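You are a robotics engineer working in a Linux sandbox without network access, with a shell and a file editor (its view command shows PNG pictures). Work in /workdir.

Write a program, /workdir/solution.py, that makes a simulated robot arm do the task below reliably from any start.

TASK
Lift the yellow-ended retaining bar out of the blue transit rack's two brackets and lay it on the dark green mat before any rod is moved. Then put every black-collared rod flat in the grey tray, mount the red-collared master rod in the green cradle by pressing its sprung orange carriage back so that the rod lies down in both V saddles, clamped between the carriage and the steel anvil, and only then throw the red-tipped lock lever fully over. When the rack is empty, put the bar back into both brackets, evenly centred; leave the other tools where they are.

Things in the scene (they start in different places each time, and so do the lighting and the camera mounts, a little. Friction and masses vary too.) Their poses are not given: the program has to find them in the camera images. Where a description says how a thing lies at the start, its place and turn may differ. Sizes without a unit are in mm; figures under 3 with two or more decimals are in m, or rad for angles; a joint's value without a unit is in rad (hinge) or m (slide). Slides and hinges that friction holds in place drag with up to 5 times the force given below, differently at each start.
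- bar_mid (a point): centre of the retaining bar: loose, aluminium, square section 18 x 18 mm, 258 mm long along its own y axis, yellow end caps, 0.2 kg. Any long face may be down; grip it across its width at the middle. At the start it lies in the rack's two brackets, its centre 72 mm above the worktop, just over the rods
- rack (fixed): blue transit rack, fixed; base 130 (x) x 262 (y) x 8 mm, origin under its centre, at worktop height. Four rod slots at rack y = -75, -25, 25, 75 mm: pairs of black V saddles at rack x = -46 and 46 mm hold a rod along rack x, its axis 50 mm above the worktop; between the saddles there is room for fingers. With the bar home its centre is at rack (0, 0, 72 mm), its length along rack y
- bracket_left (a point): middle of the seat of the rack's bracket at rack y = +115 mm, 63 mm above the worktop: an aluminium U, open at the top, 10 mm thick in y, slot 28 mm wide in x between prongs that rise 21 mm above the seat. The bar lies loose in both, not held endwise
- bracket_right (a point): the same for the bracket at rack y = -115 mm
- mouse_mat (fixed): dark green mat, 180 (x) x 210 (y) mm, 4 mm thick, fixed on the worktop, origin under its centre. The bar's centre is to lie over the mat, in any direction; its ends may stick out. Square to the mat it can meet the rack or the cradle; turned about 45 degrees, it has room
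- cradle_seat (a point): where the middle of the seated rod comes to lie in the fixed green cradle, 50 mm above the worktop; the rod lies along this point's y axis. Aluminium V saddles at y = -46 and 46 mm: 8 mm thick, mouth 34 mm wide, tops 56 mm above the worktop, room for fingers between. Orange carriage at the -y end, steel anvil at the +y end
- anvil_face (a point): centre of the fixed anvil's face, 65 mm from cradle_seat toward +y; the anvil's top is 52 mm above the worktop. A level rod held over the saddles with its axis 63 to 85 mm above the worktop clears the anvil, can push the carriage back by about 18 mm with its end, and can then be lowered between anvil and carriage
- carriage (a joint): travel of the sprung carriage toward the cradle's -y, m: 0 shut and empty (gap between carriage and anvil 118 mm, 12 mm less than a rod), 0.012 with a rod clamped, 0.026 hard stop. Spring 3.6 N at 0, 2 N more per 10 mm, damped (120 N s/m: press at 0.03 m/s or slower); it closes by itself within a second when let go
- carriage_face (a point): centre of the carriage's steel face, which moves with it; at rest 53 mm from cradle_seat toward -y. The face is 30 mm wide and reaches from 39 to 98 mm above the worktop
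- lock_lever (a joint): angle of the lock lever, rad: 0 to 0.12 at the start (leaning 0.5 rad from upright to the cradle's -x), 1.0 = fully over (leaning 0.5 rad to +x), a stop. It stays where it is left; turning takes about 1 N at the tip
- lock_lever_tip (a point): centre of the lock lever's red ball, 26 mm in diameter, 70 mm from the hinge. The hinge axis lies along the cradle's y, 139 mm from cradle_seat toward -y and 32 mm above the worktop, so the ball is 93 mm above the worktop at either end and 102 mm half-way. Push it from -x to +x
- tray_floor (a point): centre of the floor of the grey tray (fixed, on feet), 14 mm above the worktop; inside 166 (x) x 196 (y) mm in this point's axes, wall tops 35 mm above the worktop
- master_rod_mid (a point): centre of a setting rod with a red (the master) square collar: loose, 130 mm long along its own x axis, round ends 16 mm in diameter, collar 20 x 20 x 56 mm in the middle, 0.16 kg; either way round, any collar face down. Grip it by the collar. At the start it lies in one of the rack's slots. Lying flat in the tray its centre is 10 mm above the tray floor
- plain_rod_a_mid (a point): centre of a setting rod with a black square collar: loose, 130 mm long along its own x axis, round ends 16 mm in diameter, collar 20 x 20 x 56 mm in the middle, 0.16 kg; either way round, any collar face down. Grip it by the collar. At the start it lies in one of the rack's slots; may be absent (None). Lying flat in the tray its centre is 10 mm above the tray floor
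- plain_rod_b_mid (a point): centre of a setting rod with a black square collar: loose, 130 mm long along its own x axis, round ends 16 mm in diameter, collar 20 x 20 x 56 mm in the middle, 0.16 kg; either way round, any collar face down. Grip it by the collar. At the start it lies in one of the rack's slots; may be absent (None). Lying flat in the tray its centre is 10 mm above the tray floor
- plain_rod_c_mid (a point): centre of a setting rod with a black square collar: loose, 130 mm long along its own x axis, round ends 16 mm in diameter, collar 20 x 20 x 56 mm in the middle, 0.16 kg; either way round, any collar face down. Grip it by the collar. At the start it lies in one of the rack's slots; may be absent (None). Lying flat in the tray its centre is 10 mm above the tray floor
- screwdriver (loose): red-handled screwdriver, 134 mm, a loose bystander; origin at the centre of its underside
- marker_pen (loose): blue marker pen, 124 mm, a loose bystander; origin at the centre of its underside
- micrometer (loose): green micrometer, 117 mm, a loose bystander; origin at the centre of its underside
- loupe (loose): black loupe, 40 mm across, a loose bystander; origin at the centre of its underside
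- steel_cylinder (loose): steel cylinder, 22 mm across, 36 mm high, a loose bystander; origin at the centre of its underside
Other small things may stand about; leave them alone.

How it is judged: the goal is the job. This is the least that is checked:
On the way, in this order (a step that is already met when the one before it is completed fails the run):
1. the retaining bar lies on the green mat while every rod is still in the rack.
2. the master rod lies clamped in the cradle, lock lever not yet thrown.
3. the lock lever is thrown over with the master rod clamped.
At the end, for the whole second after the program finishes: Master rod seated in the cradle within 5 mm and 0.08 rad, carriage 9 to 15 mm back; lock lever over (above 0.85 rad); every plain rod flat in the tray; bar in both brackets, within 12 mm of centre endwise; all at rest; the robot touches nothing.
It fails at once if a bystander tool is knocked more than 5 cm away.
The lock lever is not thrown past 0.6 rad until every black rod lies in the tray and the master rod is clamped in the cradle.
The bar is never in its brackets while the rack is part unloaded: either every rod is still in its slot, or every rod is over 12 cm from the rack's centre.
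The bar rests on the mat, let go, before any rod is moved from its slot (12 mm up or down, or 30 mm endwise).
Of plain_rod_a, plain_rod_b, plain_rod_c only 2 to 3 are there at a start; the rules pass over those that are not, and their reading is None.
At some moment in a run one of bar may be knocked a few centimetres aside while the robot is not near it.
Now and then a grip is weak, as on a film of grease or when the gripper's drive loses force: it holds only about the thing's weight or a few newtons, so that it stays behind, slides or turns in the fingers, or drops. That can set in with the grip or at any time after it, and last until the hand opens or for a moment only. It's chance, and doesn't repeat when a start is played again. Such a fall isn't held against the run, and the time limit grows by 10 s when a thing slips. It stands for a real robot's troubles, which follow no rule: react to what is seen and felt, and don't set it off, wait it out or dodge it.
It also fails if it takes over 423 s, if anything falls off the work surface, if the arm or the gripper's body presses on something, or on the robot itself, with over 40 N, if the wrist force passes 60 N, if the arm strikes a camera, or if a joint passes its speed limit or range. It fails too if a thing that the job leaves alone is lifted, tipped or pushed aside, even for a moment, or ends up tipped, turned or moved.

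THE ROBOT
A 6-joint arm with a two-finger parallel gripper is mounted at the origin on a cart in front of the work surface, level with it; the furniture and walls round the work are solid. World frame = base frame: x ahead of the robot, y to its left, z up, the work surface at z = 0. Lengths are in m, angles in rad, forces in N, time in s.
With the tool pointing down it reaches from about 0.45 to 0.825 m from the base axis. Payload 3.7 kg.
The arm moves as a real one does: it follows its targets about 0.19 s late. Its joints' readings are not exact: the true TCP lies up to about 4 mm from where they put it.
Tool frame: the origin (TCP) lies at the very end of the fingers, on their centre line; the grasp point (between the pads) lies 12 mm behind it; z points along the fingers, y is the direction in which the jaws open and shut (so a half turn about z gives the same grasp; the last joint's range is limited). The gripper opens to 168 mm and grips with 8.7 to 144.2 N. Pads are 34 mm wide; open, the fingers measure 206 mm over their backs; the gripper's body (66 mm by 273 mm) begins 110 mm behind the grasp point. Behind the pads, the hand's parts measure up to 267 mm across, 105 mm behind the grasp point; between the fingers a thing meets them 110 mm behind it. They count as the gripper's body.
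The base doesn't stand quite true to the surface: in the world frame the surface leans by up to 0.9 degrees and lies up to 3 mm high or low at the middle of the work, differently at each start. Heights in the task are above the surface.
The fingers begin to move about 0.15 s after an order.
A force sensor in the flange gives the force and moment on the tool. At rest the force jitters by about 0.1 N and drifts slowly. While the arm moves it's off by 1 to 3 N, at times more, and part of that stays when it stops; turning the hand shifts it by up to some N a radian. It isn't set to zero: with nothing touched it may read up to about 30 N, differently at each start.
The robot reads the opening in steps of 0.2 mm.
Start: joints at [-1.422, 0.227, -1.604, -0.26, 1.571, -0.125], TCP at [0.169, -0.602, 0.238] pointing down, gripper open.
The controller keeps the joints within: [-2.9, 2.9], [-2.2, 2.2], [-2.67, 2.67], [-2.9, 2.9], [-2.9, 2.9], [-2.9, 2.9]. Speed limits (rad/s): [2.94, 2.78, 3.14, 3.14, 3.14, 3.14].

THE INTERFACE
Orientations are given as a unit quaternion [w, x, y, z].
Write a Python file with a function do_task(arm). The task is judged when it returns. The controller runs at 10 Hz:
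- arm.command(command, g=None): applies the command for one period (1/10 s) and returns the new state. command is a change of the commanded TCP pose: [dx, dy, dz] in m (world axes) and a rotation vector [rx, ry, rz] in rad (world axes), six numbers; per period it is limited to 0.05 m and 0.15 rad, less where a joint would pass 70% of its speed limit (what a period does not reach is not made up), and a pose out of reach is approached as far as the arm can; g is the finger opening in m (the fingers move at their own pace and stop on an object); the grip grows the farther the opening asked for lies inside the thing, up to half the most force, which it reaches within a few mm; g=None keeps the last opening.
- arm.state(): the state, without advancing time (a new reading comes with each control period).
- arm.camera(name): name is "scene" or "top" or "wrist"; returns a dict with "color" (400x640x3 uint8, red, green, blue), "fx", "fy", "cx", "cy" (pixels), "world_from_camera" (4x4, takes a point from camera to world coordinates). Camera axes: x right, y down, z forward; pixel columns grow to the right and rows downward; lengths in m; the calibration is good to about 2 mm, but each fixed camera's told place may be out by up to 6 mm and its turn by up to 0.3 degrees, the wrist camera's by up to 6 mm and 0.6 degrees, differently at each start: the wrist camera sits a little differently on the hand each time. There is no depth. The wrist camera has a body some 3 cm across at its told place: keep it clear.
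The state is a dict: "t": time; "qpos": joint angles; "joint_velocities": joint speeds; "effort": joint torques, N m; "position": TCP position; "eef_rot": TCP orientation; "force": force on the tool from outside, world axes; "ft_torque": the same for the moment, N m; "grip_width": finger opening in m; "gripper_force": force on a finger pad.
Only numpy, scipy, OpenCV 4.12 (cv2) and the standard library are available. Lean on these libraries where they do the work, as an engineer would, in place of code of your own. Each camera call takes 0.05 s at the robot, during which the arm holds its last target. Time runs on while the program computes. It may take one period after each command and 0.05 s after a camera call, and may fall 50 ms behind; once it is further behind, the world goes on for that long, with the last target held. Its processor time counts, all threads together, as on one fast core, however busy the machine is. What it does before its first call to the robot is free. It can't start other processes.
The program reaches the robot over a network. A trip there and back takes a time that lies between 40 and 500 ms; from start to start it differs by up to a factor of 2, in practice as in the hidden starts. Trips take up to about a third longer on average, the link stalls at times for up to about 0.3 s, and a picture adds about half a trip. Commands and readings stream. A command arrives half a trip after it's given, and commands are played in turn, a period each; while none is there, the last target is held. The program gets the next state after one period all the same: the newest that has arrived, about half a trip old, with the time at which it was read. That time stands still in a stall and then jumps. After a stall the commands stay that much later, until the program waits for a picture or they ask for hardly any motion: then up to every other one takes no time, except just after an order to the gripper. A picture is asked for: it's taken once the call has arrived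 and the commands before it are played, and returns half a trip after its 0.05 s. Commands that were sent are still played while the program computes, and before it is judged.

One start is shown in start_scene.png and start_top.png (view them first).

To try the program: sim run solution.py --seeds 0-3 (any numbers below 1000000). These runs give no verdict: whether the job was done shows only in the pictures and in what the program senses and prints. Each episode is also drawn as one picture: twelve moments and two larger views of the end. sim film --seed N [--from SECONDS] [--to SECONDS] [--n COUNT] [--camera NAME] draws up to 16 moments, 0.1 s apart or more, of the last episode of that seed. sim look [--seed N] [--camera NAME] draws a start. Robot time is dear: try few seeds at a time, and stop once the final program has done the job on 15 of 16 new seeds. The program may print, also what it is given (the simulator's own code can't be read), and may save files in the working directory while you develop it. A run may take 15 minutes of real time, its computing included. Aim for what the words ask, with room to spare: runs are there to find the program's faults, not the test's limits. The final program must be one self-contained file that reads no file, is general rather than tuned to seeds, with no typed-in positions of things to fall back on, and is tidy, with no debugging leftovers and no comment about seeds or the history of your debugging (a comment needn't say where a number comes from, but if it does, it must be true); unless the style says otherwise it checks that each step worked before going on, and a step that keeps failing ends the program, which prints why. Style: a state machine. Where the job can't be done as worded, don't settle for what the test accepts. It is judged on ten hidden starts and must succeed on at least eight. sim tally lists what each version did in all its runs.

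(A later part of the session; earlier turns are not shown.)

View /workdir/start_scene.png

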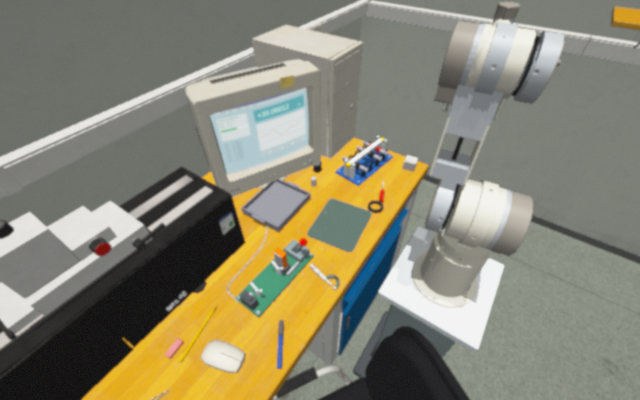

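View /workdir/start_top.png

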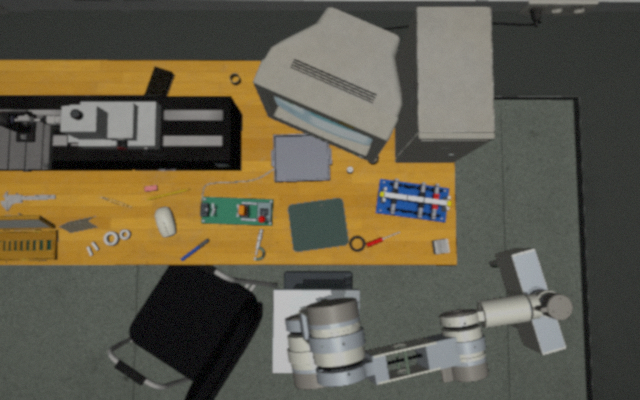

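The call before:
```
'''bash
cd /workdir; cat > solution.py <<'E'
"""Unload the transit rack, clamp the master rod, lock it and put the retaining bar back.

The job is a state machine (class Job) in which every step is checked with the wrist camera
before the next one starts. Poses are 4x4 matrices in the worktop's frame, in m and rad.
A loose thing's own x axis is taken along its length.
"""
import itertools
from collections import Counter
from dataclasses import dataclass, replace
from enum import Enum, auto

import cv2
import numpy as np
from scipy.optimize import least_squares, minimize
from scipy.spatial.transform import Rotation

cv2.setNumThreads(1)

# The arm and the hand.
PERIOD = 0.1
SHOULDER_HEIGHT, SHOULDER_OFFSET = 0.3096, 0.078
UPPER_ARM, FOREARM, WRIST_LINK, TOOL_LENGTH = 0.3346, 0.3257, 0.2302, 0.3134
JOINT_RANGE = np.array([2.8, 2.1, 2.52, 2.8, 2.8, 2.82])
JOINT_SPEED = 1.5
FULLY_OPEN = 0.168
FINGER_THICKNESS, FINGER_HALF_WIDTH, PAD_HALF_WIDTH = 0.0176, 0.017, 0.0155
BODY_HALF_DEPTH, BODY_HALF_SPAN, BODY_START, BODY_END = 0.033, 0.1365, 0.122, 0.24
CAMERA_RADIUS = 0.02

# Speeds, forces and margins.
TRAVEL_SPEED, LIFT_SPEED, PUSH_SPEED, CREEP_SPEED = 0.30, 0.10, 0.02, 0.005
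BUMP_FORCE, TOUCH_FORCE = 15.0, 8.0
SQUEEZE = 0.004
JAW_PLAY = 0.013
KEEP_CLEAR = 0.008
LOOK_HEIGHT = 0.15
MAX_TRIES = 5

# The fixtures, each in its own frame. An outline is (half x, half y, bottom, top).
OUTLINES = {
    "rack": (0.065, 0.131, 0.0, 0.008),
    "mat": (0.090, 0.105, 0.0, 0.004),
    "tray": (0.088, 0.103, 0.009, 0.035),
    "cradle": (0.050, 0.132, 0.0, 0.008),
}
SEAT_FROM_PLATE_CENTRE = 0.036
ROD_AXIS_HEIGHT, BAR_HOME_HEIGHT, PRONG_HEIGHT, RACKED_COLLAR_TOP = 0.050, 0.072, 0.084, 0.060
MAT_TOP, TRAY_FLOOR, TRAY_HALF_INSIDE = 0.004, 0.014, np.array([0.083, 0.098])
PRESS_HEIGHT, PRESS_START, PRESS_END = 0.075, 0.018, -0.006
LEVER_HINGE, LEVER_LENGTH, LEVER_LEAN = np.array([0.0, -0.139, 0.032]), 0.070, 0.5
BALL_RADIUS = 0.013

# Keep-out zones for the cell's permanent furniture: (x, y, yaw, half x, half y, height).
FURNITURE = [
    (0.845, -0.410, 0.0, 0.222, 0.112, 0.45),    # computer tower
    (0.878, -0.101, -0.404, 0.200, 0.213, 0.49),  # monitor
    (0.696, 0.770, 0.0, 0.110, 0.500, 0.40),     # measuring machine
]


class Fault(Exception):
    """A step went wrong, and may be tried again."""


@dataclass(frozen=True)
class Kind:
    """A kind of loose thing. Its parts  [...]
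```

View /workdir/m.png

```text
2.220446049250313e-16 1.179069862577986e-16 [ 0.1689 -0.6012  0.2376 -1.297   0.0018  0.0003]
3.3306690738754696e-16 2.220446049250313e-16 [ 0.4467 -0.3203  0.1607 -2.8208  0.0007 -0.1721]
5.551115123125783e-16 1.1102230246251565e-16 [ 0.4219 -0.3129  0.1632 -1.4737  0.0069 -0.1658]
5.551115123125783e-16 3.3306690738754696e-16 [ 0.4101  0.3196  0.1848  0.5105  0.0008 -0.0892]
{'rack': array([ 0.518 , -0.321 , -0.0349]), 'mat': array([ 0.392 , -0.003 ,  0.1047]), 'tray': array([0.617 , 0.063 , 0.1745]), 'cradle': array([0.455 , 0.306 , 0.0349])} 1.462388452
[ 0.0029  0.0075  0.0056 -0.0028 -0.0035  0.0002  0.0004  0.0039 -0.0018 -0.0012  0.0043 -0.0078  0.0034 -0.0014  0.365   0.517  -0.3249 -0.0192  0.3926
 -0.0067  0.1333  0.6184  0.0611  0.1754  0.4556  0.3036  0.0073] 1.167461249
[ 0.0022  0.0088  0.0053 -0.0032 -0.0036  0.0002 -0.0001  0.0033 -0.0018 -0.0006  0.0043 -0.0081  0.0032 -0.0015  0.3183  0.5167 -0.3246 -0.0196  0.3924
 -0.0068  0.1343  0.618   0.0611  0.176   0.4552  0.3036  0.0077] 0.8793511580000004
bar 0.7782773990000003
[-0.0005 -0.0012  0.071   0.0006 -0.9999  0.0166] 1.2798853733385192
black rod 0.7385390340000004
[-0.0013 -0.0741  0.0546  1.     -0.0005  0.0007] 0.9456624864526098
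master rod 0.5612634959999996
0.09000000000000002
[ WARN:0@6.481] global loadsave.cpp:1063 imwrite_ Unsupported depth image for selected encoder is fallbacked to CV_8U.
```

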